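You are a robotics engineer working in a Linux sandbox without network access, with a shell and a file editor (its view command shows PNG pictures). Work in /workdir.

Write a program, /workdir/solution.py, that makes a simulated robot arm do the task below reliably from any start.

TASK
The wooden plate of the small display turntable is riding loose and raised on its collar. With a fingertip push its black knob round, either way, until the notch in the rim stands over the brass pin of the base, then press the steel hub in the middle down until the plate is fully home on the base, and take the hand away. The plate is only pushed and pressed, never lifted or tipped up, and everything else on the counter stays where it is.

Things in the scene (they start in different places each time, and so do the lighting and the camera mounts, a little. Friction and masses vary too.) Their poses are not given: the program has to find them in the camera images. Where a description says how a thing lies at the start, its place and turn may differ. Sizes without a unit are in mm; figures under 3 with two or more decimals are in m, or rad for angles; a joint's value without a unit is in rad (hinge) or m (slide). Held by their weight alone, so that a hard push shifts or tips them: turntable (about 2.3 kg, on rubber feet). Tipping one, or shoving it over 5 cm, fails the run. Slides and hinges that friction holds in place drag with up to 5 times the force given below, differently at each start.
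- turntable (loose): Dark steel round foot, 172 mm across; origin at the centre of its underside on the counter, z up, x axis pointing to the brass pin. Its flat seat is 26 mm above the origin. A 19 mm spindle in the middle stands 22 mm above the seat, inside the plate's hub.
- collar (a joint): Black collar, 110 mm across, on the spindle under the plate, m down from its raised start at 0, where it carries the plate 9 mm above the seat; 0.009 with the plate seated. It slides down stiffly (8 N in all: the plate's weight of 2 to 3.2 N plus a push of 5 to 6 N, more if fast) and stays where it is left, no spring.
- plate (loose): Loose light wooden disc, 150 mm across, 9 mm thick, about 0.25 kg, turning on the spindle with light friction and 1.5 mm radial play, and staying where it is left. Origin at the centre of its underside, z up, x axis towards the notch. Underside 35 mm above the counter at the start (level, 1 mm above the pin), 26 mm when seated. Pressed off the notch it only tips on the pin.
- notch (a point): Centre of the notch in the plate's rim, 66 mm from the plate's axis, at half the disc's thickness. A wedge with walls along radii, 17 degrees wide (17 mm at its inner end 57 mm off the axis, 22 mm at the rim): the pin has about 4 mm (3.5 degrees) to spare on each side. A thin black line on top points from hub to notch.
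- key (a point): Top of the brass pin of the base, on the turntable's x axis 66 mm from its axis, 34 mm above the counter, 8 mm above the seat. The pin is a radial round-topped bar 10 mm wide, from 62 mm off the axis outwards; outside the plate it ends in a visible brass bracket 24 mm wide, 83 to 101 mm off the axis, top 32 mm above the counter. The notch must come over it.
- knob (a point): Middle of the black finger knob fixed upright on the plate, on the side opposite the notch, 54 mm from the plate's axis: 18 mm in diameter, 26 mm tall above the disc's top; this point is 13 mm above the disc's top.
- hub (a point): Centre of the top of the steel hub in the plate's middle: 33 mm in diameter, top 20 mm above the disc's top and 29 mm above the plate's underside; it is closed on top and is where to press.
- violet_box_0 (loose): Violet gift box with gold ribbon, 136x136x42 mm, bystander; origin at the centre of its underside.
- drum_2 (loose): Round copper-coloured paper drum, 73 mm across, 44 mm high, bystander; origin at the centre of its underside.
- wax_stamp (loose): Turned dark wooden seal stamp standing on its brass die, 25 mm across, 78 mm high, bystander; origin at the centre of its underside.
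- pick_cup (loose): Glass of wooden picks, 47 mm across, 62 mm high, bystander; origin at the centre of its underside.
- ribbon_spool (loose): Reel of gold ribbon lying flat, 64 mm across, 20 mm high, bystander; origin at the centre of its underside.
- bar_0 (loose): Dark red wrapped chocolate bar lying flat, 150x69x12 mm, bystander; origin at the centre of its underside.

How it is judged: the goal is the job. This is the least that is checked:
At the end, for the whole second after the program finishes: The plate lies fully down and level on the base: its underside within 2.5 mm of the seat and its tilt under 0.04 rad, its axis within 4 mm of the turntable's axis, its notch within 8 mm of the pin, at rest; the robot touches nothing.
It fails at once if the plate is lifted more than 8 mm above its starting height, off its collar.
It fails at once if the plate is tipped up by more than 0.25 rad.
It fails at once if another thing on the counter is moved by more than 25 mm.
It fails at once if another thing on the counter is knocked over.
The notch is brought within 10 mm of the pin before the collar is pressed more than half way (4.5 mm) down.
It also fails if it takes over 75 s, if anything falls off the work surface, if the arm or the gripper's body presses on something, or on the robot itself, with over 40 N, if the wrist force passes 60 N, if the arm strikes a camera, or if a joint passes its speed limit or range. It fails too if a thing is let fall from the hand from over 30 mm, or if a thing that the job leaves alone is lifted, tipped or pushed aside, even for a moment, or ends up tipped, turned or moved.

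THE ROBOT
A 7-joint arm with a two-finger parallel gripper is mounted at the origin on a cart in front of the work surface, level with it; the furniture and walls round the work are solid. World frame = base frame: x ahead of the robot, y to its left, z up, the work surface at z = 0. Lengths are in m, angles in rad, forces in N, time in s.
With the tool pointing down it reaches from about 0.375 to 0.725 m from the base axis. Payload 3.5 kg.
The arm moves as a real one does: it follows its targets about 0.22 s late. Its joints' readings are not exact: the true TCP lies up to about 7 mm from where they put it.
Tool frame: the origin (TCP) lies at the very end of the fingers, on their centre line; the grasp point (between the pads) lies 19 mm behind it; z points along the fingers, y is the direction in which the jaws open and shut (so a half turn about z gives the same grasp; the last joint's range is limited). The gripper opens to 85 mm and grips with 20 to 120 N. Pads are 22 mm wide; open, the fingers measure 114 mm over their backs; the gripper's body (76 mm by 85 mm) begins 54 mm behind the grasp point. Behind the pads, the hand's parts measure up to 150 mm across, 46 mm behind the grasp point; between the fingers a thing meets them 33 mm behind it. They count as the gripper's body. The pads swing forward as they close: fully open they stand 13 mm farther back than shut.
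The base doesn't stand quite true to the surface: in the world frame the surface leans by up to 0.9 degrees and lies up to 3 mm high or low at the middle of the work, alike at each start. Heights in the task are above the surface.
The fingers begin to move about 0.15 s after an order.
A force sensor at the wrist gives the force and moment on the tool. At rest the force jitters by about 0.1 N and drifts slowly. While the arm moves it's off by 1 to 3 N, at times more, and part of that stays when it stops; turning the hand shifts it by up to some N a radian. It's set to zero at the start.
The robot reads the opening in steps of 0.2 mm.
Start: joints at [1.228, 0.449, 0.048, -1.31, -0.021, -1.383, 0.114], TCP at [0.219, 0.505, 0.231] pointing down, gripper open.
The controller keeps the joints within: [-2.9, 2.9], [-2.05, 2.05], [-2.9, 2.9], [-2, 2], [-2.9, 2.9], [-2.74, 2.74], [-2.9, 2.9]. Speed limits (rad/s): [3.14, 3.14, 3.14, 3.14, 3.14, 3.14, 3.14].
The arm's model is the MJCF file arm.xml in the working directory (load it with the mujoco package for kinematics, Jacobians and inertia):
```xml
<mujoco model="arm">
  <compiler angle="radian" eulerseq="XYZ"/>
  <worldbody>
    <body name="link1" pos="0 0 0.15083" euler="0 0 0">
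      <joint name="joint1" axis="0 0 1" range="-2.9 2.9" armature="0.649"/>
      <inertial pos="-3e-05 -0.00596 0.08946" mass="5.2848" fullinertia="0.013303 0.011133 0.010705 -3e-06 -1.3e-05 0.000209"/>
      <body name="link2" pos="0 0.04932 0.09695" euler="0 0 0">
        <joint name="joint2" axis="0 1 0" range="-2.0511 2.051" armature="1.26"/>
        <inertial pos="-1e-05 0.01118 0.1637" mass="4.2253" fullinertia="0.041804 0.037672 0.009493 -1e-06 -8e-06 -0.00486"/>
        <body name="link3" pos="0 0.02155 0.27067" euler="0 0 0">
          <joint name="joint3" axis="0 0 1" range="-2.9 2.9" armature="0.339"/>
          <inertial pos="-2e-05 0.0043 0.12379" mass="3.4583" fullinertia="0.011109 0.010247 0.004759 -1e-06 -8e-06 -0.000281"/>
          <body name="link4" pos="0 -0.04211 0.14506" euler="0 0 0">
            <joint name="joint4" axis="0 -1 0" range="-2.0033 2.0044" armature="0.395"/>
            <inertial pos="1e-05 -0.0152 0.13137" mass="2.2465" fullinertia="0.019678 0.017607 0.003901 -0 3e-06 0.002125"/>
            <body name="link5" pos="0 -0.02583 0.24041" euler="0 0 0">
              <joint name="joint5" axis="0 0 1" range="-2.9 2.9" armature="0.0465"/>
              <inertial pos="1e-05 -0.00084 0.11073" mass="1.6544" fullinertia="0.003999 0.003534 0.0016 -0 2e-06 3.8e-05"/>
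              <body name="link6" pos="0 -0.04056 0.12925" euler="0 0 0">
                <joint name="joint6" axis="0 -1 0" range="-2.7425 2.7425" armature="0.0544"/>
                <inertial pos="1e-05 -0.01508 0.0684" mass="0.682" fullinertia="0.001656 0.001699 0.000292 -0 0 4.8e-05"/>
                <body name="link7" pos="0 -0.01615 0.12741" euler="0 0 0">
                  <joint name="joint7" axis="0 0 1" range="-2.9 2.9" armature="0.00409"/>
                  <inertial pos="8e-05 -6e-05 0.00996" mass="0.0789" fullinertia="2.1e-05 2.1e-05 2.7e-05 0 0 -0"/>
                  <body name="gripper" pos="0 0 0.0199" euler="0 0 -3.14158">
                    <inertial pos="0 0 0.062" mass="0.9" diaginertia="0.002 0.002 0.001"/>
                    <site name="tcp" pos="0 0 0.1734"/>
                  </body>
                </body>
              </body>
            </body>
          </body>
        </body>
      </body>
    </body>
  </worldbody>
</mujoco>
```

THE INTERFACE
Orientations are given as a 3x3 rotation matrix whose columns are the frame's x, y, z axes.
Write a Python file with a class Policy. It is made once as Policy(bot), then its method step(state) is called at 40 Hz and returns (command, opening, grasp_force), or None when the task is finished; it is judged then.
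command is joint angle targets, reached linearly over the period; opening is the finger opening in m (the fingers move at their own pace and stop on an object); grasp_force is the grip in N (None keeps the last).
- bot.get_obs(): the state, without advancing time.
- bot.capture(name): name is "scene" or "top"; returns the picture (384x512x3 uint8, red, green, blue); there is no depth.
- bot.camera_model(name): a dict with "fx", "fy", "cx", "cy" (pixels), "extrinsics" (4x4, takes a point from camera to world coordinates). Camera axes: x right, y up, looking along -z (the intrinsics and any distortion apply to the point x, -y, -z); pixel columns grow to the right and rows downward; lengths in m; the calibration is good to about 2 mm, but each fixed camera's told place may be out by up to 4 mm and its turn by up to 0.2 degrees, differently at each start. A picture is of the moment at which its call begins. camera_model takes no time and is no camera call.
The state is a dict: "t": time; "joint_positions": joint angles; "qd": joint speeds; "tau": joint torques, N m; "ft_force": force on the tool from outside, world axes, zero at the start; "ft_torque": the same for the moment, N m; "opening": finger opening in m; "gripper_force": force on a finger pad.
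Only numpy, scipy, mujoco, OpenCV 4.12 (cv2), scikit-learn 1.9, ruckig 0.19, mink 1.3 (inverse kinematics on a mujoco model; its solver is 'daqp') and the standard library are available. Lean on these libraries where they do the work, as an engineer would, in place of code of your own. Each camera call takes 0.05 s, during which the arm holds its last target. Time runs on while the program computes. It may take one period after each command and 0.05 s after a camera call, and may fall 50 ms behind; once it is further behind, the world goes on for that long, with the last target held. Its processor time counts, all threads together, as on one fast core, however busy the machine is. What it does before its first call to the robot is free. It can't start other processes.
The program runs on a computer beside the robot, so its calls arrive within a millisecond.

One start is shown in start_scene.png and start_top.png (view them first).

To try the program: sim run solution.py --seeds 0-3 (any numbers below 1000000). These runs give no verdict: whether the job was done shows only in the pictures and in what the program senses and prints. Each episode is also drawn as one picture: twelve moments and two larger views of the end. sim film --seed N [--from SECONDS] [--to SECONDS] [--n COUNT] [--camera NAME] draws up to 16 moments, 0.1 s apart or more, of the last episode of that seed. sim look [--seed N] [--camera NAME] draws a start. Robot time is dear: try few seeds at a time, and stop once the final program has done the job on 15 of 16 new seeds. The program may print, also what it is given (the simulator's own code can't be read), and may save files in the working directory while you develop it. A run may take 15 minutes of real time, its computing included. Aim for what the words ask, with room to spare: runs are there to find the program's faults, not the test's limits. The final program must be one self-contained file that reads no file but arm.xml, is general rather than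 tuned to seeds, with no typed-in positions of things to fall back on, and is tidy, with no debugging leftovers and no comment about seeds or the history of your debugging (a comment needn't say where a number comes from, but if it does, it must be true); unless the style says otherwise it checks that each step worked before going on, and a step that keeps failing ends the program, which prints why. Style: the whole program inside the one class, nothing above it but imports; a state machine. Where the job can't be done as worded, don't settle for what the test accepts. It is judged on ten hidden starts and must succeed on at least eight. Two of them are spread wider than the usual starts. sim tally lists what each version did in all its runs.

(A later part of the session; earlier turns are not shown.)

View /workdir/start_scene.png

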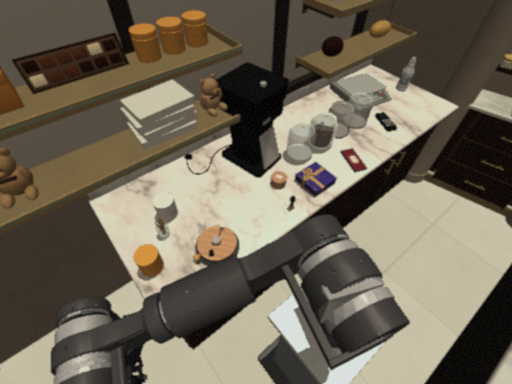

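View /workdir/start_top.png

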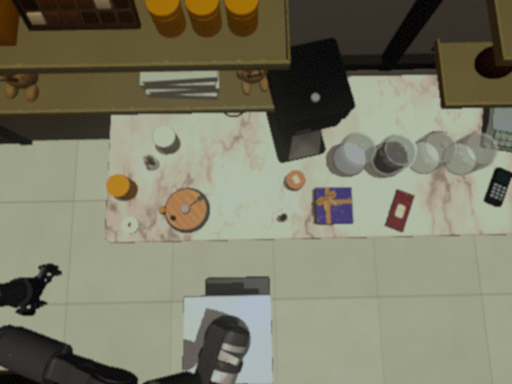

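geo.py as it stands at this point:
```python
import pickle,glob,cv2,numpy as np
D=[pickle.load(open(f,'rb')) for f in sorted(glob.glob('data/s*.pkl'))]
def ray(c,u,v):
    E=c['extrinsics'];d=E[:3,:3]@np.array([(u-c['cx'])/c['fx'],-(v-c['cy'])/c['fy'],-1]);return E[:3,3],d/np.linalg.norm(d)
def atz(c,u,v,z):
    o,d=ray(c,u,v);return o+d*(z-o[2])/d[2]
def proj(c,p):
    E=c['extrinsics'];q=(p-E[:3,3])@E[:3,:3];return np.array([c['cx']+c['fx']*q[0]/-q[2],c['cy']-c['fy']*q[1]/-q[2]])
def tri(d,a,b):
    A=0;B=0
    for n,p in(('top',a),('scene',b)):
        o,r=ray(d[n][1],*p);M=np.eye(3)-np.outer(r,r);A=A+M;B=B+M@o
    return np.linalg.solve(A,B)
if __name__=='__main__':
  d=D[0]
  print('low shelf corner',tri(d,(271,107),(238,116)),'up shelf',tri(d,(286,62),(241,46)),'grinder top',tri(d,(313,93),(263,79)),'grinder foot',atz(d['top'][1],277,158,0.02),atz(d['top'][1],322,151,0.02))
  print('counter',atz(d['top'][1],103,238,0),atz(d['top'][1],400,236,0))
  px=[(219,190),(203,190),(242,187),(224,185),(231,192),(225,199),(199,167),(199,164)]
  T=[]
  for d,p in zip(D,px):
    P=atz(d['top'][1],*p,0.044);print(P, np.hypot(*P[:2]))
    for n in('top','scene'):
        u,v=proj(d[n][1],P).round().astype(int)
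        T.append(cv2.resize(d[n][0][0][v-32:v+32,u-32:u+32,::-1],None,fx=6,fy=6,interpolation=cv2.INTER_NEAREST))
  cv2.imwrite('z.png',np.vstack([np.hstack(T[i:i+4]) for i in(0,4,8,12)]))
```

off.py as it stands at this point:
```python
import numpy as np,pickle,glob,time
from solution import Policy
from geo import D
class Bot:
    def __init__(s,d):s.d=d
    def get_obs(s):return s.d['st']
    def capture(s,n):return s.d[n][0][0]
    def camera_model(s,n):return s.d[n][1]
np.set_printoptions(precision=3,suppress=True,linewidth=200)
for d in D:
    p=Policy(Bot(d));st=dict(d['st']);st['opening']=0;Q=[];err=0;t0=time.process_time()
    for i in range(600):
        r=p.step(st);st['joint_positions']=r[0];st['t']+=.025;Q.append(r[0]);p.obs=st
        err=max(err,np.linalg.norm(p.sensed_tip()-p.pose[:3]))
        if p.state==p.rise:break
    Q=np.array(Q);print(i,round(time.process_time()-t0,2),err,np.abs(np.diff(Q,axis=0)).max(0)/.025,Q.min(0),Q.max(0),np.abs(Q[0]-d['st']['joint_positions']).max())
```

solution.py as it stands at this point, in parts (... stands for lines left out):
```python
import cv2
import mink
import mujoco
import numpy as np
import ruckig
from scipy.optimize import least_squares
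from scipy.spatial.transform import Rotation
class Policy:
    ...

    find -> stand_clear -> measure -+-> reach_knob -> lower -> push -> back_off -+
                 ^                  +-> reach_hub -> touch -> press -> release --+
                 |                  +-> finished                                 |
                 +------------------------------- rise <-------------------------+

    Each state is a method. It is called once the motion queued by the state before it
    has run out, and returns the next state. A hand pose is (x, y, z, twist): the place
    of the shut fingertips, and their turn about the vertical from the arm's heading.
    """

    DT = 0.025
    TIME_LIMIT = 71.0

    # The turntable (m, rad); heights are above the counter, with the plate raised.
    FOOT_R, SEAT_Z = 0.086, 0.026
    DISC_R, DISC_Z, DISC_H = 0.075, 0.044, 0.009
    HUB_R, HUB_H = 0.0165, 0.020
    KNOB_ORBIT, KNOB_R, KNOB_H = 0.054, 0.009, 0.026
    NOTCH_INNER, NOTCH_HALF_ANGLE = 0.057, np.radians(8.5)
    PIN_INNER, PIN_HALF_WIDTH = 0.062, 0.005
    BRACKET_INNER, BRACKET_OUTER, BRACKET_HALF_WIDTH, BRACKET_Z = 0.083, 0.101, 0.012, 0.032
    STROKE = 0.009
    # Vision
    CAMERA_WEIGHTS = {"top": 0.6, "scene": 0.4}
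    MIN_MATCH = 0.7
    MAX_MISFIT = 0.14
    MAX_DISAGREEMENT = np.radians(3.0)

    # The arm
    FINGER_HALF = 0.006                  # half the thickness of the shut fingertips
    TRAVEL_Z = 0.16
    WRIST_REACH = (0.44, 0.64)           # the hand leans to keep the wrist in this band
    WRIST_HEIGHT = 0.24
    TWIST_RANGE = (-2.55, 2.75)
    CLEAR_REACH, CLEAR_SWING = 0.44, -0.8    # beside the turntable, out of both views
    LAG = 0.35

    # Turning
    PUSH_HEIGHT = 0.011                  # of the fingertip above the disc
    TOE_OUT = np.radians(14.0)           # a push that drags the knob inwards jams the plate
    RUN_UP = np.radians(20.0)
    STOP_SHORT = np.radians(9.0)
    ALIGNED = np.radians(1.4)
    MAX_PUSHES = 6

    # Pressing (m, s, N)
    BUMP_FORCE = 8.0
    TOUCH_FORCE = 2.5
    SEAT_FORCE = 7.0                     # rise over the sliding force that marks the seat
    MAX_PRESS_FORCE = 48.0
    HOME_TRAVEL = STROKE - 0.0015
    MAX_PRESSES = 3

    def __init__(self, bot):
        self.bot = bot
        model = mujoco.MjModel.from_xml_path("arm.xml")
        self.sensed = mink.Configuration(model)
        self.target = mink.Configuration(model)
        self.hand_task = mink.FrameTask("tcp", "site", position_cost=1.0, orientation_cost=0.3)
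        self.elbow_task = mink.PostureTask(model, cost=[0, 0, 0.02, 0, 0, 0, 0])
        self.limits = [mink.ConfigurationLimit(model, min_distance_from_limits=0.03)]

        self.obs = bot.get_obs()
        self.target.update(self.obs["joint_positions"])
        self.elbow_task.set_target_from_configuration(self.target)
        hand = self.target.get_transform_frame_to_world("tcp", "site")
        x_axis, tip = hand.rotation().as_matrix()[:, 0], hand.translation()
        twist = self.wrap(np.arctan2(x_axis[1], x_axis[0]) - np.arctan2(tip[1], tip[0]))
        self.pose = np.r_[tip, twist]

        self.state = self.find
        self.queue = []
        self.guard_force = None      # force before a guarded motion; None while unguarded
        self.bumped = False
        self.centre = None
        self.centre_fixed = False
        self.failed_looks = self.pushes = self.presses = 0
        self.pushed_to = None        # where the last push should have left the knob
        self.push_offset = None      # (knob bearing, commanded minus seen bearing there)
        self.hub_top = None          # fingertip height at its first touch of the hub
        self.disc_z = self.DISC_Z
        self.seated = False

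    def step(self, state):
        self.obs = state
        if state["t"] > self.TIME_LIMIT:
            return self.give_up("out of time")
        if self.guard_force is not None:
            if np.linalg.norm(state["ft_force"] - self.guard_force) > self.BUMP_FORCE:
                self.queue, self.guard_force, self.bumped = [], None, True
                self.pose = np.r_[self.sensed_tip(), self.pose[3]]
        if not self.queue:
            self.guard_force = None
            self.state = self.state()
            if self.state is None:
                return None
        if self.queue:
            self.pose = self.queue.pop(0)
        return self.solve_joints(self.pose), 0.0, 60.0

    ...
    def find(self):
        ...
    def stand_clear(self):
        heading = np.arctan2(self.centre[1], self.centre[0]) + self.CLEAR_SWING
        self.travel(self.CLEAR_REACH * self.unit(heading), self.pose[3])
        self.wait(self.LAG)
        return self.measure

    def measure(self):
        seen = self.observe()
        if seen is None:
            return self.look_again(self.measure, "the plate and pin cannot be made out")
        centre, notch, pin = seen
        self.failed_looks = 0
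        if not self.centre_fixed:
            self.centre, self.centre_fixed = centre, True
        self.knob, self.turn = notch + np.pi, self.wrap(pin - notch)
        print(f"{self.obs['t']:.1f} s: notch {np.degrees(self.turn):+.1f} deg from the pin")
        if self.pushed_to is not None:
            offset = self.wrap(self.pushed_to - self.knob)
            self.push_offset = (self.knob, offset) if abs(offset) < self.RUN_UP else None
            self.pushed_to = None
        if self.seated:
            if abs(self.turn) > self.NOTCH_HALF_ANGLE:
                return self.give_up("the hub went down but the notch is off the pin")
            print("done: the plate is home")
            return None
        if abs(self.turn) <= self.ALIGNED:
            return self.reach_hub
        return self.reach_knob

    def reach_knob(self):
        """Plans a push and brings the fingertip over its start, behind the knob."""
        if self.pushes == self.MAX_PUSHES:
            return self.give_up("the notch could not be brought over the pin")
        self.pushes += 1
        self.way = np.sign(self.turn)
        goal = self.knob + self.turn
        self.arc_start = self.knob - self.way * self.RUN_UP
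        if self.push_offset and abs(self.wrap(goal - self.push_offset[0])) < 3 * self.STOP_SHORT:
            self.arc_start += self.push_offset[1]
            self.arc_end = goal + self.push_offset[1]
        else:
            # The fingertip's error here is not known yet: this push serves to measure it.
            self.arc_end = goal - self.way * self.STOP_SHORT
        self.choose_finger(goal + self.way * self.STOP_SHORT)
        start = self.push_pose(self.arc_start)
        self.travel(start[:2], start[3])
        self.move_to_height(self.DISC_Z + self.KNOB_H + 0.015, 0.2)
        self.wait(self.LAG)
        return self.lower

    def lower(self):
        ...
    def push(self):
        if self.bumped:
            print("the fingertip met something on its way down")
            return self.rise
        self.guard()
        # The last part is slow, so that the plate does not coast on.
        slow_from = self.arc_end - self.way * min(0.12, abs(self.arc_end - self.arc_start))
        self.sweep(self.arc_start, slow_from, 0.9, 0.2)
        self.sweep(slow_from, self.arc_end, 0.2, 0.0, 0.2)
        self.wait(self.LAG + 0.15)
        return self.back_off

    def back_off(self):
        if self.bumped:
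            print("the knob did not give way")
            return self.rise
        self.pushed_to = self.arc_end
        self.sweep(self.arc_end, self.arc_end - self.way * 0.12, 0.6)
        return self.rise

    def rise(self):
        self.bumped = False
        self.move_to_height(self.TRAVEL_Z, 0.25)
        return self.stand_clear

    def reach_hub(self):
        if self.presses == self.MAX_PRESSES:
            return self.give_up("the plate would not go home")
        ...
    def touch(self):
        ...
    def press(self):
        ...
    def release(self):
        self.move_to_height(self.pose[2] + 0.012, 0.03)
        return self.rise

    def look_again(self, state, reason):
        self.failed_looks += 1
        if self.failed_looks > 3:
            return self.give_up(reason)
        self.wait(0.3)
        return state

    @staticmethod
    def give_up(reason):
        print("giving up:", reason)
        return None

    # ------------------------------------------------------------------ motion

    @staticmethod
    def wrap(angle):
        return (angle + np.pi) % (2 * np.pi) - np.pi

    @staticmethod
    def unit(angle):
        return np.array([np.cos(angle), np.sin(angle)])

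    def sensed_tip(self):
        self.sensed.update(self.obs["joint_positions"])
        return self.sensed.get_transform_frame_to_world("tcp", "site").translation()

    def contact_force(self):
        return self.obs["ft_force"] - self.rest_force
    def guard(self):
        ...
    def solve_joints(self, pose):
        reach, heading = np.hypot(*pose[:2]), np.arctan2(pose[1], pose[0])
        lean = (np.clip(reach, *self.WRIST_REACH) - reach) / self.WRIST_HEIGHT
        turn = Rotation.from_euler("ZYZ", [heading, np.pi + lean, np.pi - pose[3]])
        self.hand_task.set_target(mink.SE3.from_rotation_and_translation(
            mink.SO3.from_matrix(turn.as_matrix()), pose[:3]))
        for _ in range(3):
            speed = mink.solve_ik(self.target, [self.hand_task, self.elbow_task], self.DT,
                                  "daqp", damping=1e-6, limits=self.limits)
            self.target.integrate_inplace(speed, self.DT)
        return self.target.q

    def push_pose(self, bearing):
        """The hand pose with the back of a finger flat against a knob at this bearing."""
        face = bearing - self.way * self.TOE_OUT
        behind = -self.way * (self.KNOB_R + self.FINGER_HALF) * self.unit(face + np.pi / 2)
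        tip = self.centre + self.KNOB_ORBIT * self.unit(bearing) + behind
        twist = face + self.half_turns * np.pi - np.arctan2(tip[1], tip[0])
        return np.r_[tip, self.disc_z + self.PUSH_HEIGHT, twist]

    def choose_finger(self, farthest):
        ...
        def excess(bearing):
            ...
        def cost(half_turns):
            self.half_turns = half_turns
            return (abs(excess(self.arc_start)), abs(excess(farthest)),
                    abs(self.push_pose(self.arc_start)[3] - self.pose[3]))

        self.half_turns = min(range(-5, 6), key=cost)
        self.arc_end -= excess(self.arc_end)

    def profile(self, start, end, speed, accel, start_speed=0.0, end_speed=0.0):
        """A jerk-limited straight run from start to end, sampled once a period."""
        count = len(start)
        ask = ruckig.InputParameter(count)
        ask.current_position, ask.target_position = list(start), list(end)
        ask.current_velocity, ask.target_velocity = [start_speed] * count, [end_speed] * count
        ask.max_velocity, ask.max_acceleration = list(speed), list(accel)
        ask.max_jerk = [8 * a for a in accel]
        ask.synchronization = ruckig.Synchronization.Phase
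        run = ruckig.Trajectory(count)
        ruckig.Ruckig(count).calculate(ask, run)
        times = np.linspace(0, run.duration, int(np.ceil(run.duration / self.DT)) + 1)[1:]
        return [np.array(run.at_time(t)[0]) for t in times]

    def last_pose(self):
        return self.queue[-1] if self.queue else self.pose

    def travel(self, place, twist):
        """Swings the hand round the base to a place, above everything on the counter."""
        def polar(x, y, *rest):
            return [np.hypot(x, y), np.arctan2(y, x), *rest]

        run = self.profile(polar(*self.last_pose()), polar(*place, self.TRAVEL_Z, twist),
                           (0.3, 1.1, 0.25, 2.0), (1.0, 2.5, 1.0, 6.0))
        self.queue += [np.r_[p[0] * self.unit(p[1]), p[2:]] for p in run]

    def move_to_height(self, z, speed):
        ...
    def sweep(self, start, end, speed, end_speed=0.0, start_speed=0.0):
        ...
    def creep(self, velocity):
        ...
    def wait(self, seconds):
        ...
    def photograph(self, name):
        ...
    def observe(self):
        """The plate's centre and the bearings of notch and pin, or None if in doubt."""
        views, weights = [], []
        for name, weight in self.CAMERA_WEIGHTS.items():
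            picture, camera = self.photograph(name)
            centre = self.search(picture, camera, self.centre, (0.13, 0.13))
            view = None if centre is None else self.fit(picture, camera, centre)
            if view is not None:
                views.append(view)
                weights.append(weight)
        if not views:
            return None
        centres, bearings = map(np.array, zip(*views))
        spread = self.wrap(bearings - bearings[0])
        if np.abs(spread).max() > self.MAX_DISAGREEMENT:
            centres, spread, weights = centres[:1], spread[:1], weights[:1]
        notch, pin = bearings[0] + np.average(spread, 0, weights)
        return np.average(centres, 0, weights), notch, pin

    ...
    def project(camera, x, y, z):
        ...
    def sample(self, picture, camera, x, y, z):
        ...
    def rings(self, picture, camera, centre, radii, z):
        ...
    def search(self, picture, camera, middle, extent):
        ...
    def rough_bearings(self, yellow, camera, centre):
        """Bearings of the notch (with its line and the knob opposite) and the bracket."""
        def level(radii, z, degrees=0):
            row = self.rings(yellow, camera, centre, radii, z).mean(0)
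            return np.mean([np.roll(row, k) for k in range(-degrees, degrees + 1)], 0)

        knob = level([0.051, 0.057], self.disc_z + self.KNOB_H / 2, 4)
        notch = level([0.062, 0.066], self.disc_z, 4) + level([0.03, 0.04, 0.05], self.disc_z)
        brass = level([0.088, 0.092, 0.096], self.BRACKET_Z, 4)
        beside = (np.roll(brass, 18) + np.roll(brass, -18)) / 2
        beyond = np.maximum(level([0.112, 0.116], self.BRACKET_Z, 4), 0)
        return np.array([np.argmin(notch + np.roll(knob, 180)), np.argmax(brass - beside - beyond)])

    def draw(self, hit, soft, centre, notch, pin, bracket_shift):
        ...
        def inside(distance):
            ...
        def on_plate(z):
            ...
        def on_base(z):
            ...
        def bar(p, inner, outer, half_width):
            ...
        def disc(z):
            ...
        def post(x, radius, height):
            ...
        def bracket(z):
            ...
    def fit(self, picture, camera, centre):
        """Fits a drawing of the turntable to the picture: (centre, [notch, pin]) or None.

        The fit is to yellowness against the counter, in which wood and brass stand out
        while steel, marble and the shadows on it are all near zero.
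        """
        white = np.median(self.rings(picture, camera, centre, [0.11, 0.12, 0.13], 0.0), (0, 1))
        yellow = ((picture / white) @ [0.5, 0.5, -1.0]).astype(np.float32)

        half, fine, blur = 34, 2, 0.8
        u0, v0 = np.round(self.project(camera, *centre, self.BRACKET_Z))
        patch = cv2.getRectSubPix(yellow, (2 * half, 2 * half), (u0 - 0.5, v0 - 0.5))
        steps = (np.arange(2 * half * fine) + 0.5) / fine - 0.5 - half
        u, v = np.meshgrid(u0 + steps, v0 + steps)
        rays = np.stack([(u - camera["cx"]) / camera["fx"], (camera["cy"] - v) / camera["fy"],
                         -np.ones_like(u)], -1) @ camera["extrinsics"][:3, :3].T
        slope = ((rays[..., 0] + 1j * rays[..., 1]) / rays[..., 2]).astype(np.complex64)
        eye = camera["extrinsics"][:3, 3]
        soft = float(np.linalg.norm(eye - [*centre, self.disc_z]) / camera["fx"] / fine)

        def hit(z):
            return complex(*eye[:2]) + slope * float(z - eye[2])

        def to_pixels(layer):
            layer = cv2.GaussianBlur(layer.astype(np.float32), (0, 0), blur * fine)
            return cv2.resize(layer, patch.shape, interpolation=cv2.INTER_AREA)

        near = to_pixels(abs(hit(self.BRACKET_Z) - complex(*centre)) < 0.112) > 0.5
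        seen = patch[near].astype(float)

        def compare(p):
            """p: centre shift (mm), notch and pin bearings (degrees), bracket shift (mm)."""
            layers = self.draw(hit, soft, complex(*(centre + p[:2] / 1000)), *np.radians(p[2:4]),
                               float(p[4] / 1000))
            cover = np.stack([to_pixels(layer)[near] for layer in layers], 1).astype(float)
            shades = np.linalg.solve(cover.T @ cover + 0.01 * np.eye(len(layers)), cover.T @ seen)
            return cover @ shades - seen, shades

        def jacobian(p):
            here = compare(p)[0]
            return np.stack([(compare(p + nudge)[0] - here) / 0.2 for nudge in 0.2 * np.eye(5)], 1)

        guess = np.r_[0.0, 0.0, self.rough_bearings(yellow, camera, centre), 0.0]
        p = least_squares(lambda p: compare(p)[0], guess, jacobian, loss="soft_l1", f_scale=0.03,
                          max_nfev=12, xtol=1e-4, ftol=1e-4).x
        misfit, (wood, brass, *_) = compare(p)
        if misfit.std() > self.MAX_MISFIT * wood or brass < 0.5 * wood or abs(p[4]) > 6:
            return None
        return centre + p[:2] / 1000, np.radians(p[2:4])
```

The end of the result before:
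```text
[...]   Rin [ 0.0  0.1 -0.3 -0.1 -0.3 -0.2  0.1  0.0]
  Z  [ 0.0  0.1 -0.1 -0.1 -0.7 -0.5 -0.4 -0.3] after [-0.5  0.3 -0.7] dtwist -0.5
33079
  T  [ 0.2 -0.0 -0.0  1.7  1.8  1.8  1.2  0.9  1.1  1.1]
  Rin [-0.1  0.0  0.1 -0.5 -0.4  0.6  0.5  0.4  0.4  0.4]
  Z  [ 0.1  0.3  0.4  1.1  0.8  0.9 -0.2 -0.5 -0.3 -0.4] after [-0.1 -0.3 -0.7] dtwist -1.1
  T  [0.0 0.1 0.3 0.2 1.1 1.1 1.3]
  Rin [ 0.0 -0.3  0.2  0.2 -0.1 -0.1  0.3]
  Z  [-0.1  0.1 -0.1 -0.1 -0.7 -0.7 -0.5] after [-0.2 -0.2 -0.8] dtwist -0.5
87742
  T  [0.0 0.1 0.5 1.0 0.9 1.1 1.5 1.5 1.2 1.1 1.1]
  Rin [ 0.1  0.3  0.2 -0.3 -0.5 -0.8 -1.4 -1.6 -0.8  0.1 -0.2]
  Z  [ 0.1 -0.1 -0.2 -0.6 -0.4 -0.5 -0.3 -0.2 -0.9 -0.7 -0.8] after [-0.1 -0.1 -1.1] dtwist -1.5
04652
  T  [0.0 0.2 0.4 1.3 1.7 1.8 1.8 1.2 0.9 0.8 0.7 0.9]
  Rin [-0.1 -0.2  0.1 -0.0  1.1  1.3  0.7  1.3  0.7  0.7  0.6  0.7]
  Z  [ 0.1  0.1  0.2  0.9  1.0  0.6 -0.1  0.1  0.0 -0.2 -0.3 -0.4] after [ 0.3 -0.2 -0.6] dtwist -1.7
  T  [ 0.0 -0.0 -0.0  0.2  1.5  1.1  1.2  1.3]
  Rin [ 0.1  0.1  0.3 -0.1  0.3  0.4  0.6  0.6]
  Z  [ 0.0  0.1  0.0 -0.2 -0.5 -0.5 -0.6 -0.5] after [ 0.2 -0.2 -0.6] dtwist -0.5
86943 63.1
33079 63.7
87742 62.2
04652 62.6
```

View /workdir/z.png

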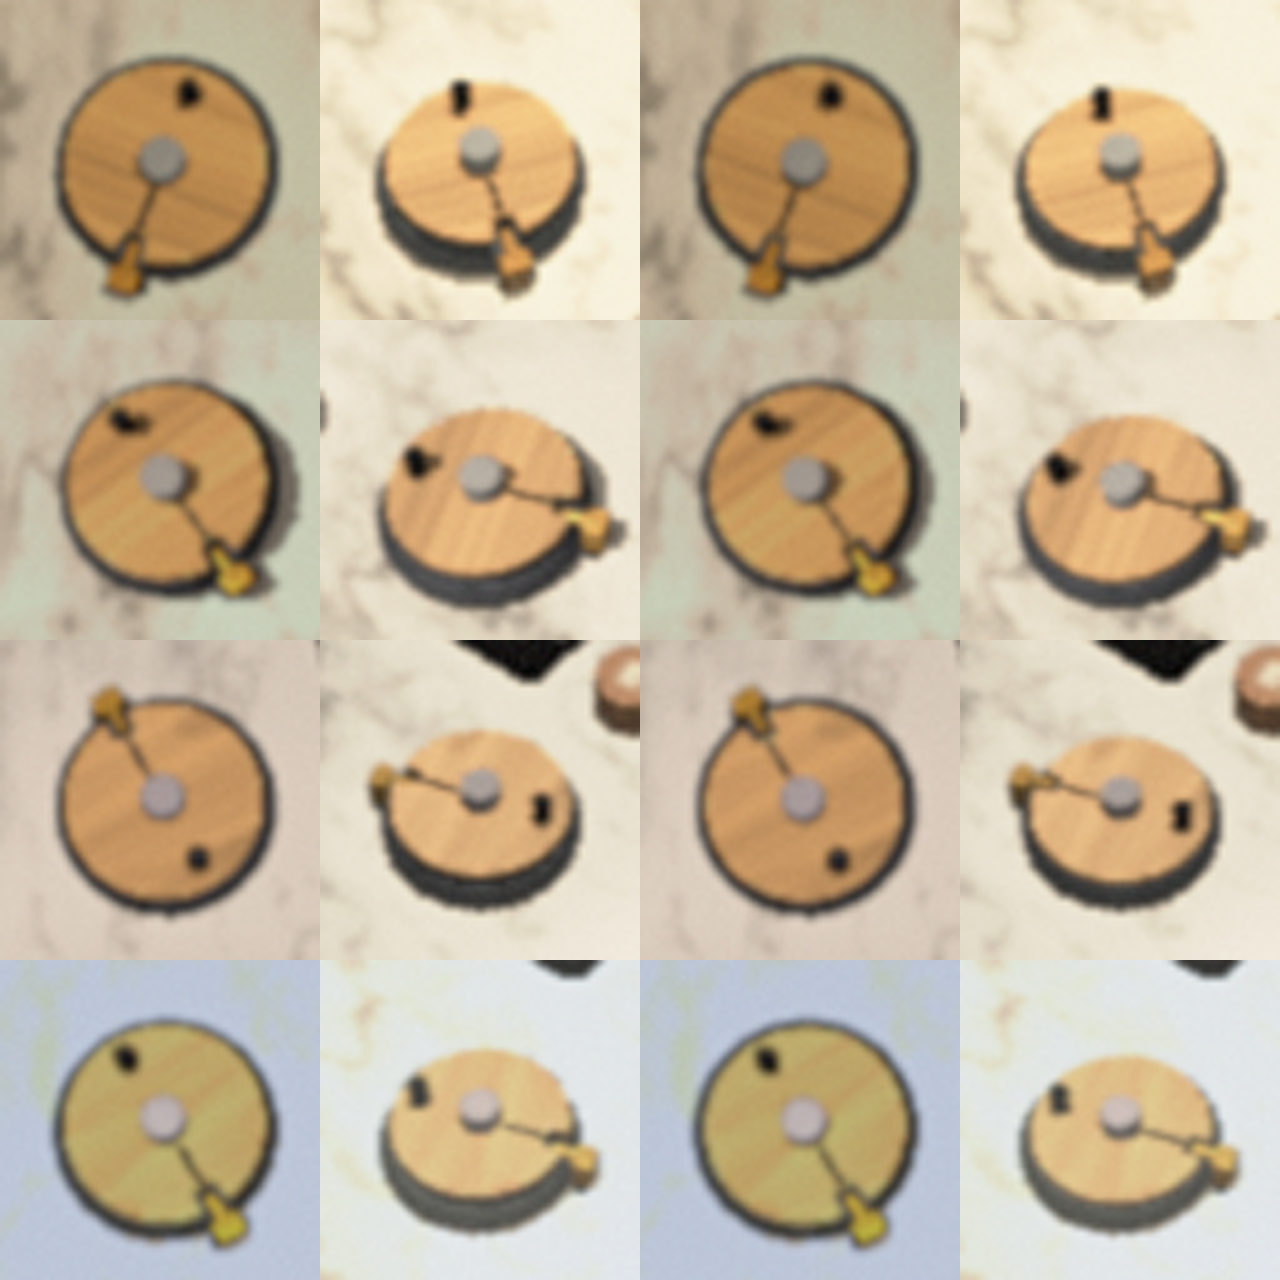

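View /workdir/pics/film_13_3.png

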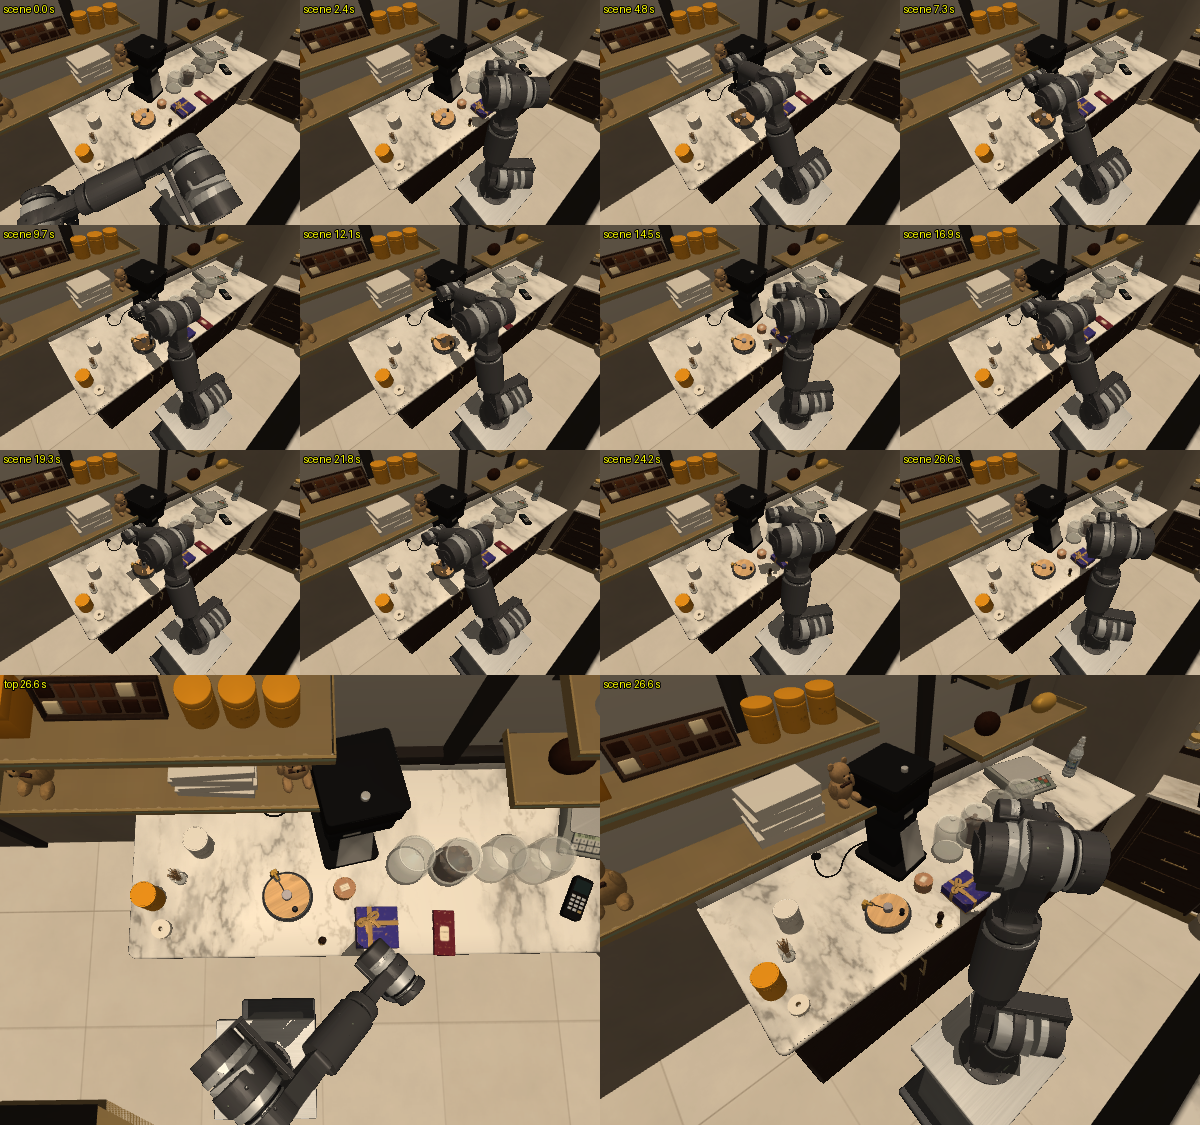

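```bash
cd /workdir; for s in $(seq 100 139); do sim look --seed $s --camera top | sed "s/^/$s /"; done > looks.txt; python - <<'E'
import cv2,numpy as np
from geo import *
from off import Bot,Policy
d=D[0];p=Policy(Bot(d));cam=d['top'][1]
import glob
for l in open('looks.txt'):
    s,_,f=l.split();im=cv2.imread(f)[:,:,::-1]
    if im.shape[0]!=384: im=cv2.resize(im,(512,384),interpolation=cv2.INTER_AREA)
    c=p.search(im.astype('f4'),cam,(.55,0),(.35,.7));print(s,c,end='; ')
im=d['top'][0][0];sc=d['scene'][0][0]
g=lambda a:cv2.resize((255*(a[:,:,::-1]/255.)**.5).astype('u1'),None,fx=5,fy=5,interpolation=cv2.INTER_CUBIC)
cv2.imwrite('z.png',np.hstack([g(im[20:180,240:380]),g(sc[40:200,190:330])]))
E
```

View /workdir/z.png

```text
2.7 s: notch -152.9 deg from the pin
416 0.42 5.630188247178127e-13 [1.091 0.26  0.    0.3   0.022 0.515 0.973] [-0.681  0.252  0.05  -1.835 -0.036 -1.383  0.118] [ 1.233  0.638  0.05  -1.308 -0.014 -0.851  2.723] 0.0047877722875831336
2.6 s: notch -51.4 deg from the pin
361 0.36 1.1373842309700835e-12 [1.093 0.23  0.    0.321 0.019 0.48  1.967] [-0.549  0.252  0.05  -1.793 -0.037 -1.383 -1.707] [ 1.233  0.668  0.05  -1.308 -0.014 -0.927  0.14 ] 0.004786314882165705
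2.8 s: notch +113.4 deg from the pin
428 0.31 1.4896664849546546e-12 [1.085 0.231 0.    0.281 0.019 0.482 1.96 ] [-0.801  0.252  0.05  -1.793 -0.039 -1.383  0.118] [ 1.233  0.738  0.05  -1.308 -0.014 -0.923  2.421] 0.004788279096910264
2.9 s: notch -79.6 deg from the pin
391 0.36 1.8087700981359142e-12 [1.088 0.523 0.    0.817 0.024 0.434 0.899] [-0.862  0.252  0.05  -1.793 -0.038 -1.383  0.118] [ 1.233  0.723  0.05  -1.233 -0.014 -0.941  2.118] 0.0047900970781907665
2.8 s: notch -85.8 deg from the pin
395 0.29 8.523374977227583e-13 [1.092 0.23  0.    0.288 0.019 0.472 0.948] [-0.765  0.252  0.05  -1.793 -0.037 -1.383  0.118] [ 1.233  0.684  0.05  -1.308 -0.014 -0.905  2.354] 0.0047885467270856845
2.7 s: notch -48.7 deg from the pin
361 0.34 5.110562536570025e-13 [1.087 0.267 0.    0.296 0.022 0.522 0.992] [-0.698  0.252  0.05  -1.869 -0.031 -1.383  0.045] [ 1.233  0.479  0.05  -1.308 -0.014 -0.837  1.194] 0.004788436544239702
2.6 s: notch -130.3 deg from the pin
426 0.4 1.3603972099021807e-12 [1.082 0.49  0.    0.826 0.021 0.444 2.002] [-0.551  0.252  0.05  -1.793 -0.042 -1.383 -1.879] [ 1.233  0.805  0.05  -1.07  -0.014 -0.998  0.724] 0.004785084793299064
2.6 s: notch +85.7 deg from the pin
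385 0.29 4.661019466330317e-12 [1.088 0.684 0.    1.183 0.091 1.085 0.839] [-0.593  0.252  0.05  -1.793 -0.066 -1.383 -0.716] [ 1.233  0.786  0.05  -1.07  -0.014 -0.9    0.855] 0.00478789909242415
100 [0.53  0.005]; 101 [ 0.527 -0.082]; 102 [ 0.584 -0.007]; 103 [ 0.518 -0.058]; 104 [0.521 0.008]; 105 [0.563 0.038]; 106 [0.479 0.068]; 107 [0.494 0.14 ]; 108 [ 0.566 -0.049]; 109 [ 0.449 -0.022]; 110 [0.494 0.137]; 111 [ 0.482 -0.106]; 112 [0.554 0.041]; 113 [0.611 0.08 ]; 114 [0.506 0.014]; 115 [0.485 0.02 ]; 116 [0.47  0.071]; 117 [ 0.494 -0.079]; 118 [0.479 0.182]; 119 [0.563 0.11 ]; 120 [ 0.542 -0.097]; 121 [ 0.467 -0.046]; 122 [ 0.572 -0.04 ]; 123 [ 0.53 -0.13]; 124 [ 0.56  -0.004]; 125 [0.518 0.116]; 126 [0.503 0.053]; 127 [ 0.599 -0.04 ]; 128 [0.581 0.095]; 129 [0.512 0.005]; 130 [ 0.542 -0.112]; 131 [0.569 0.008]; 132 [0.56  0.101]; 133 [0.488 0.005]; 134 [ 0.563 -0.058]; 135 [ 0.554 -0.106]; 136 [0.563 0.041]; 137 [0.554 0.074]; 138 [0.521 0.161]; 139 [0.527 0.143];
```

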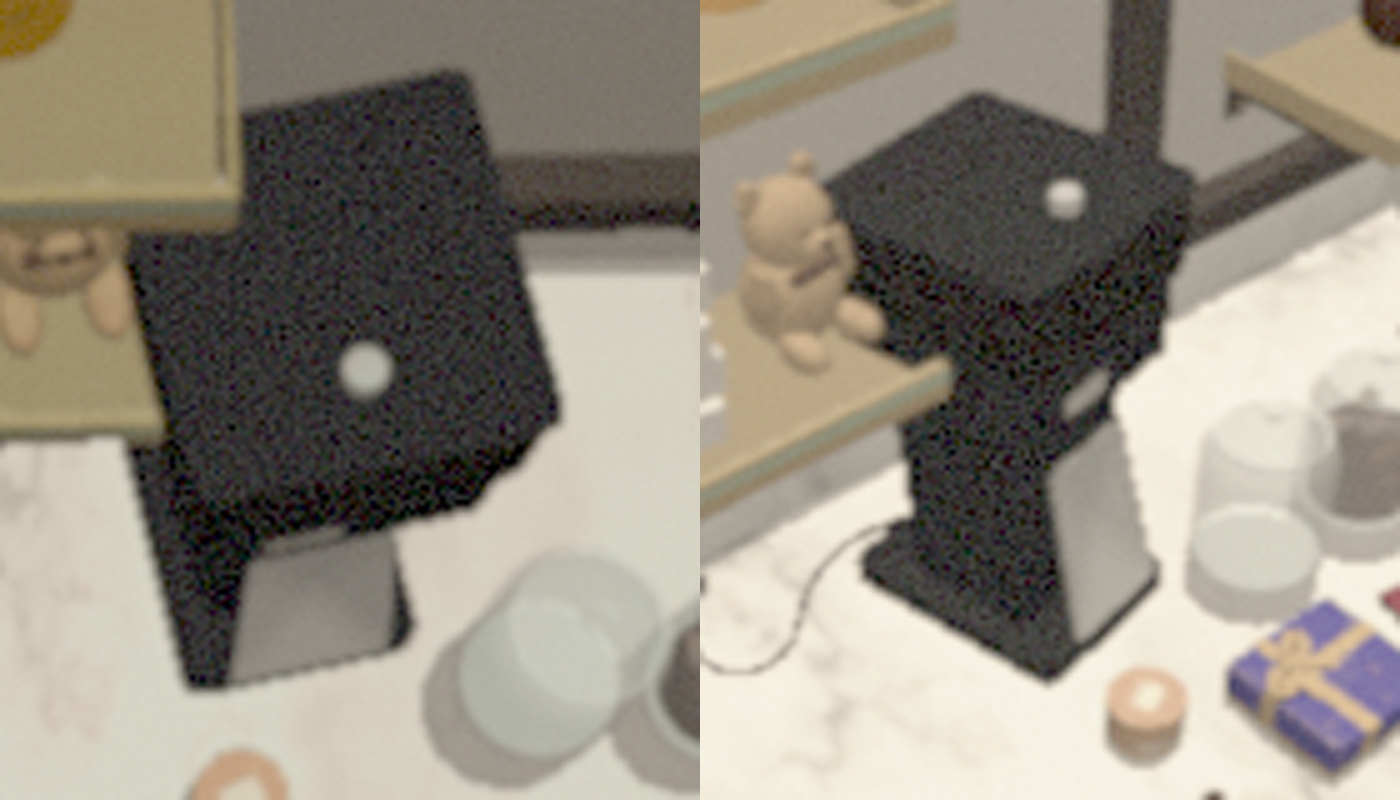

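```bash
cd /workdir; python - <<'E'
s=open('solution.py').read()
def R(a,b):
    global s
    assert s.count(a)==1,a
    s=s.replace(a,b)
def B(a,b,new):
    global s
    i=s.index(a);j=s.index(b,i);s=s[:i]+new+s[j:]
R('''has run out, and returns the next state. A hand pose is (x, y, z, twist): the place
    of the shut fingertips, and their turn about the vertical from the arm's heading.
''','''has run out, and returns the next state. A hand pose is (x, y, z, twist, dx, dy): the
    place of the shut fingertips, their turn about the vertical from the arm's heading,
    and how far the wrist stands off the vertical through them.
''')
R("FINGER_HALF = 0.006                  # half the thickness of the shut fingertips","FINGER_HALF = 0.006                  # from the shut fingertips' centre line to their backs")
R("    WRIST_HEIGHT = 0.24\n","    WRIST_HEIGHT = 0.24                  # above the fingertips\n")
R("    LAG = 0.35\n","    SETTLE = 0.35\n"); s=s.replace("self.LAG","self.SETTLE")
R("PUSH_HEIGHT = 0.011 ","PUSH_HEIGHT = 0.012 ")
R("    RUN_UP =","    WRIST_INSET = 0.042                  # keeps the wrist over the plate, off the furniture\n    RUN_UP =")
R("""    ALIGNED = np.radians(1.4)
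    MAX_PUSHES = 6
""","""    ALIGNED = np.radians(1.4)
    ALIGNED_LATE = np.radians(2.0)       # accepted from the third push on
    MAX_PUSHES = 5
""")
R("    # Pressing (m, s, N)\n    BUMP_FORCE = 8.0\n","    # Forces and pressing\n    BUMP_FORCE = 8.0                     # stops a guarded motion\n")
R("self.pose = np.r_[tip, twist]","self.pose = np.r_[tip, twist, 0.0, 0.0]")
R("self.pose = np.r_[self.sensed_tip(), self.pose[3]]","self.pose = np.r_[self.sensed_tip(), self.pose[3:]]")
B("        self.centre = None\n","    def step",'''        self.failed_looks = self.pushes = self.presses = 0

        self.centre = None           # of the turntable
        self.disc_z = self.DISC_Z
        self.knob = self.turn = None     # the knob's bearing, and the turn still to be made
        self.run_up = self.RUN_UP
        self.way = self.half_turns = self.arc_start = self.arc_end = None
        self.pushed_to = None        # where the last push should have left the knob
        self.push_offset = None      # (knob bearing, commanded minus seen bearing there)
        self.rest_force = self.sliding_force = None
        self.hub_top = None          # fingertip height at its first touch of the hub
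        self.seated = False

''')
R("""        if not self.centre_fixed:
            self.centre, self.centre_fixed = centre, True
""","""        if self.pushes == 0:
            self.centre = centre
""")
R("if abs(self.turn) <= self.ALIGNED:","if abs(self.turn) <= (self.ALIGNED if self.pushes < 3 else self.ALIGNED_LATE):")
R("self.knob - self.way * self.RUN_UP","self.knob - self.way * self.run_up")
R("self.arc_end = goal - self.way * self.STOP_SHORT","self.arc_end = goal - self.way * min(self.STOP_SHORT, abs(self.turn) / 3)")
R("self.travel(start[:2], start[3])","self.travel(start[:2], start[3], start[4:])")
R("""            print("the fingertip met something on its way down")
""","""            print("the fingertip met something on its way down")
            self.run_up += self.STOP_SHORT
""")
B("    def back_off","    def rise",'''    def back_off(self):
        """Takes the finger off the knob before it rises, so that it cannot lift the plate."""
        if self.bumped:
            print("the knob did not give way")
        else:
            self.pushed_to = self.arc_end
        face = self.pose[3] + self.bearing(self.pose) - self.half_turns * np.pi
        self.move_by([*(-0.008 * self.way * self.unit(face + np.pi / 2)), 0.0], 0.04)
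        return self.rise

''')
R("self.move_to_height(self.pose[2] + 0.012, 0.03)","self.move_by([0.0, 0.0, 0.012], 0.03)")
R("heading = np.arctan2(self.centre[1], self.centre[0]) + self.CLEAR_SWING","heading = self.bearing(self.centre) + self.CLEAR_SWING")
R("np.arctan2(x_axis[1], x_axis[0]) - np.arctan2(tip[1], tip[0])","self.bearing(x_axis) - self.bearing(tip)")
R("    def sensed_tip",'''    @staticmethod
    def bearing(point):
        return np.arctan2(point[1], point[0])

    def sensed_tip''')
B("        reach, heading =","        self.hand_task.set_target",'''        wrist = pose[:2] + pose[4:]
        reach = np.linalg.norm(wrist)
        dx, dy = (wrist * np.clip(reach, *self.WRIST_REACH) / reach - pose[:2]) / self.WRIST_HEIGHT
        upright = Rotation.from_euler("ZX", [self.bearing(pose) + pose[3], np.pi])
        turn = Rotation.from_rotvec([-dy, dx, 0.0]) * upright
''')
R("""np.pi - np.arctan2(tip[1], tip[0])
        return np.r_[tip, self.disc_z + self.PUSH_HEIGHT, twist]""","""np.pi - self.bearing(tip)
        return np.r_[tip, self.disc_z + self.PUSH_HEIGHT, twist, -self.WRIST_INSET * self.unit(face)]""")
B("    def profile","    def last_pose",'''    def profile(self, length, speed, accel, start_speed=0.0, end_speed=0.0):
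        """The share of a jerk-limited run of this length done at the end of each period."""
        if length < 1e-5:
            return [1.0]
        ask = ruckig.InputParameter(1)
        ask.current_position, ask.target_position = [0.0], [length]
        ask.current_velocity, ask.target_velocity = [start_speed], [end_speed]
        ask.max_velocity, ask.max_acceleration, ask.max_jerk = [speed], [accel], [8 * accel]
        run = ruckig.Trajectory(1)
        ruckig.Ruckig(1).calculate(ask, run)
        times = np.linspace(0, run.duration, int(np.ceil(run.duration / self.DT)) + 1)[1:]
        return [run.at_time(t)[0][0] / length for t in times]

''')
B("    def travel","    def wait",'''    def travel(self, place, twist, wrist=(0.0, 0.0)):
        """Swings the hand round the base above the counter, drawn in for most of the way."""
        start, end = self.last_pose(), np.r_[place, self.TRAVEL_Z, twist, wrist]
        reach, heading = np.linalg.norm(start[:2]), self.bearing(start)
        stretch, swing = np.linalg.norm(place) - reach, self.bearing(place) - heading
        for share in self.profile(max(abs(swing), abs(twist - start[3]) / 2, 4 * abs(stretch)), 1.1, 2.5):
            pose = start + share * (end - start)
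            out = share ** 2 if stretch > 0 else 1 - (1 - share) ** 2
            pose[:2] = (reach + out * stretch) * self.unit(heading + share * swing)
            self.queue.append(pose)

    def move_by(self, shift, speed):
        start, change = self.last_pose(), np.r_[shift, np.zeros(3)]
        self.queue += [start + share * change
                       for share in self.profile(np.linalg.norm(shift), speed, 1.0)]

    def move_to_height(self, z, speed):
        self.move_by([0.0, 0.0, z - self.last_pose()[2]], speed)

    def sweep(self, start, end, speed, start_speed, end_speed):
        self.queue += [self.push_pose(start + share * (end - start))
                       for share in self.profile(abs(end - start), speed, 1.5, start_speed, end_speed)]

    def creep(self, velocity):
        self.queue.append(self.pose + np.r_[velocity, np.zeros(3)] * self.DT)

''')
R("""        self.sweep(self.arc_start, slow_from, 0.9, 0.2)
        self.sweep(slow_from, self.arc_end, 0.2, 0.0, 0.2)""","""        self.sweep(self.arc_start, slow_from, 0.9, 0.0, 0.2)
        self.sweep(slow_from, self.arc_end, 0.2, 0.2, 0.0)""")
R("self.arc_end - self.way * min(0.12, abs(self.arc_end - self.arc_start))","self.arc_end - self.way * 0.12")
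R('''"""Bearings of the notch (with its line and the knob opposite) and the bracket."""''','''"""Likely pairs of notch and pin bearings, in degrees."""''')
R("""        return np.array([np.argmin(notch + np.roll(knob, 180)), np.argmax(brass - beside - beyond)])
""","""        pin = np.argmax(brass - beside - beyond)
        # The pin fills the notch with brass once the two meet, so that case is always tried.
        return [(np.argmin(notch + np.roll(knob, 180)), pin), (pin, pin)]
""")
B("        guess = np.r_","        misfit, (wood",'''        fits = [least_squares(lambda p: compare(p)[0], np.r_[0.0, 0.0, bearings, 0.0], jacobian,
                              loss="soft_l1", f_scale=0.03, max_nfev=12, xtol=1e-4, ftol=1e-4)
                for bearings in self.rough_bearings(yellow, camera, centre)]
        p = min(fits, key=lambda result: result.cost).x
''')
R("""        views, weights = [], []
""","""        views, weights = [], []
""")
R("""            centres, spread, weights = centres[:1], spread[:1], weights[:1]""","""            # The top camera has the plainer view.
            centres, spread, weights = centres[:1], spread[:1], weights[:1]""")
open('solution.py','w').write(s)
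E
sed -i 's/^for d in D:/for d in (D if __name__=="__main__" else []):/' off.py
python off.py | grep -v notch
cat > tv.py <<'E'
import cv2,numpy as np,pickle,glob,solution
from geo import *
from off import Bot,Policy
d=D[0];p=Policy(Bot(d));cam=d['top'][1]
ls=solution.least_squares;C=[]
def spy(*a,**k):
    r=ls(*a,**k);C.append(r);return r
solution.least_squares=spy
def go(im,cam,c):
    C.clear();r=p.fit(im,cam,c)
    return (None if r is None else round(float(np.degrees(p.wrap(r[1][1]-r[1][0]))),1),[round(x.cost,2) for x in C],[int(x.x[2]) for x in C])
for l in open('looks.txt'):
    s,_,f=l.split();im=cv2.imread(f)[:,:,::-1].astype('f4')
    c=p.search(im,cam,(.55,0),(.35,.7));print(s,go(im,cam,c))
for f in glob.glob('data/r*.pkl'):
    L,P=pickle.load(open(f,'rb'));c0=p.search(P[0][2].astype('f4'),P[0][3],(.55,0),(.35,.7))
    for i,(t,n,im,cm) in enumerate(P[-4:]):
        p.disc_z=.044 if i<2 else .035
        im=im.astype('f4');print(f,n,go(im,cm,p.search(im,cm,c0,(.13,.13))))
E
python tv.py
```

```text
415 0.57 7.061653393230686e-13 [1.092 0.277 0.    0.442 0.147 0.478 0.961] [-0.681  0.246  0.05  -1.793 -0.025 -1.383  0.118] [ 1.233  0.564  0.05  -1.308  0.184 -0.769  2.6  ] 0.004787772287583324
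360 0.53 1.8362175379663164e-12 [1.094 0.321 0.    0.49  0.228 0.459 2.437] [-0.549  0.246  0.05  -1.793 -0.022 -1.383 -1.913] [ 1.233  0.601  0.05  -1.308  0.178 -0.835  0.14 ] 0.00478631488216575
427 0.44 2.6612683403868433e-12 [1.086 0.386 0.    0.557 0.167 0.46  2.334] [-0.801  0.246  0.05  -1.794 -0.255 -1.383  0.118] [ 1.233  0.638  0.05  -1.308 -0.014 -0.789  2.551] 0.004788279096910302
389 0.47 1.1510822292110584e-12 [1.147 0.56  0.    0.755 0.278 0.466 0.951] [-0.862  0.246  0.05  -1.803 -0.255 -1.383  0.118] [ 1.233  0.636  0.05  -1.308 -0.01  -0.804  2.292] 0.004790097078190832
393 0.41 9.489048722439383e-13 [1.093 0.403 0.    0.609 0.169 0.459 0.9  ] [-0.765  0.246  0.05  -1.793 -0.022 -1.383  0.118] [ 1.233  0.634  0.05  -1.308  0.174 -0.881  2.176] 0.004788546727085591
360 0.5 5.029931960931849e-13 [1.108 0.264 0.    0.437 0.166 0.484 0.807] [-0.698  0.246  0.05  -1.793 -0.047 -1.383  0.043] [ 1.233  0.548  0.05  -1.308  0.15  -1.015  0.987] 0.0047884365442398685
425 0.58 1.439177652778687e-12 [1.083 0.74  0.    1.116 0.259 0.438 2.075] [-0.551  0.246  0.05  -1.802 -0.242 -1.383 -1.742] [ 1.233  0.777  0.05  -1.185  0.074 -1.027  0.62 ] 0.004785084793299029
389 0.41 3.218321461408068e-12 [1.089 0.814 0.    1.225 0.272 0.44  1.025] [-0.593  0.246  0.05  -1.802 -0.207 -1.383 -0.862] [ 1.233  0.789  0.05  -1.154  0.107 -0.902  0.994] 0.004787899092424188
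100 (61.6, [np.float64(1.01), np.float64(1.59)], [141, 203])
101 (-139.8, [np.float64(0.74), np.float64(1.28)], [170, 31])
102 (161.6, [np.float64(0.26), np.float64(0.64)], [127, 285])
103 (133.2, [np.float64(0.44), np.float64(0.99)], [353, 130])
104 (-154.2, [np.float64(0.2), np.float64(0.78)], [20, 225])
105 (168.1, [np.float64(1.11), np.float64(1.5)], [194, 12])
106 (-90.4, [np.float64(0.48), np.float64(0.76)], [75, 343])
107 (-87.8, [np.float64(1.46), np.float64(2.01)], [63, 331])
108 (65.3, [np.float64(0.58), np.float64(1.2)], [238, 300])
109 (177.3, [np.float64(0.39), np.float64(0.8)], [120, 299])
110 (121.0, [np.float64(0.39), np.float64(0.84)], [236, 356])
111 (45.2, [np.float64(0.35), np.float64(0.8)], [12, 58])
112 (-110.6, [np.float64(0.64), np.float64(1.12)], [298, 190])
113 (-83.5, [np.float64(0.78), np.float64(1.32)], [120, 36])
114 (177.0, [np.float64(0.6), np.float64(1.04)], [254, 72])
115 (-153.7, [np.float64(1.21), np.float64(1.76)], [266, 117])
116 (166.8, [np.float64(1.6), np.float64(2.0)], [351, 163])
117 (-150.1, [np.float64(0.35), np.float64(0.66)], [96, 302])
118 (55.0, [np.float64(0.96), np.float64(1.64)], [201, 253])
119 (-40.1, [np.float64(1.04), np.float64(1.6)], [273, 231])
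120 (-88.3, [np.float64(0.4), np.float64(0.94)], [359, 267])
121 (-145.4, [np.float64(0.29), np.float64(0.67)], [181, 37])
122 (-57.5, [np.float64(0.5), np.float64(0.96)], [313, 253])
123 (-115.9, [np.float64(0.3), np.float64(0.79)], [1, 242])
124 (156.0, [np.float64(0.52), np.float64(0.95)], [285, 86])
125 (72.1, [np.float64(1.25), np.float64(1.82)], [171, 243])
126 (53.0, [np.float64(1.02), np.float64(1.6)], [117, 172])
127 (90.1, [np.float64(0.22), np.float64(0.7)], [55, 149])
128 (79.1, [np.float64(0.21), np.float64(0.67)], [245, 323])
129 (-137.7, [np.float64(0.38), np.float64(0.87)], [275, 139])
130 (177.6, [np.float64(0.4), np.float64(0.8)], [149, 327])
131 (157.9, [np.float64(1.31), np.float64(1.79)], [74, 231])
132 (52.3, [np.float64(0.54), np.float64(1.02)], [81, 136])
133 (72.3, [np.float64(1.22), np.float64(1.68)], [314, 25])
134 (134.3, [np.float64(0.88), np.float64(1.31)], [324, 102])
135 (177.3, [np.float64(0.4), np.float64(0.69)], [352, 171])
136 (-97.4, [np.float64(1.13), np.float64(1.7)], [48, 306])
137 (-133.9, [np.float64(1.34), np.float64(2.0)], [178, 44])
138 (-83.6, [np.float64(0.23), np.float64(0.67)], [237, 157])
139 (-101.4, [np.float64(0.35), np.float64(0.85)], [306, 207])
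data/r87742.pkl top (-0.6, [np.float64(0.17), np.float64(0.17)], [29, 29])
data/r87742.pkl scene (-0.7, [np.float64(0.15), np.float64(0.15)], [29, 29])
data/r87742.pkl top (-0.5, [np.float64(0.17), np.float64(0.17)], [29, 29])
data/r87742.pkl scene (-0.1, [np.float64(0.16), np.float64(0.16)], [29, 29])
data/r86943.pkl top (1.0, [np.float64(0.34), np.float64(0.34)], [158, 158])
data/r86943.pkl scene (0.2, [np.float64(0.36), np.float64(0.36)], [158, 158])
data/r86943.pkl top (1.3, [np.float64(0.34), np.float64(0.34)], [158, 158])
data/r86943.pkl scene (0.0, [np.float64(0.37), np.float64(0.37)], [158, 158])
data/r04652.pkl top (0.4, [np.float64(0.56), np.float64(0.56)], [209, 209])
data/r04652.pkl scene (0.5, [np.float64(0.33), np.float64(0.33)], [209, 209])
data/r04652.pkl top (0.2, [np.float64(0.88), np.float64(0.55)], [28, 209])
data/r04652.pkl scene (0.3, [np.float64(0.33), np.float64(0.33)], [209, 209])
data/r33079.pkl top (-0.7, [np.float64(0.43), np.float64(0.43)], [214, 214])
data/r33079.pkl scene (-0.1, [np.float64(0.34), np.float64(0.34)], [213, 213])
data/r33079.pkl top (-0.7, [np.float64(0.44), np.float64(0.44)], [214, 214])
data/r33079.pkl scene (-1.1, [np.float64(0.49), np.float64(0.36)], [24, 214])
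```

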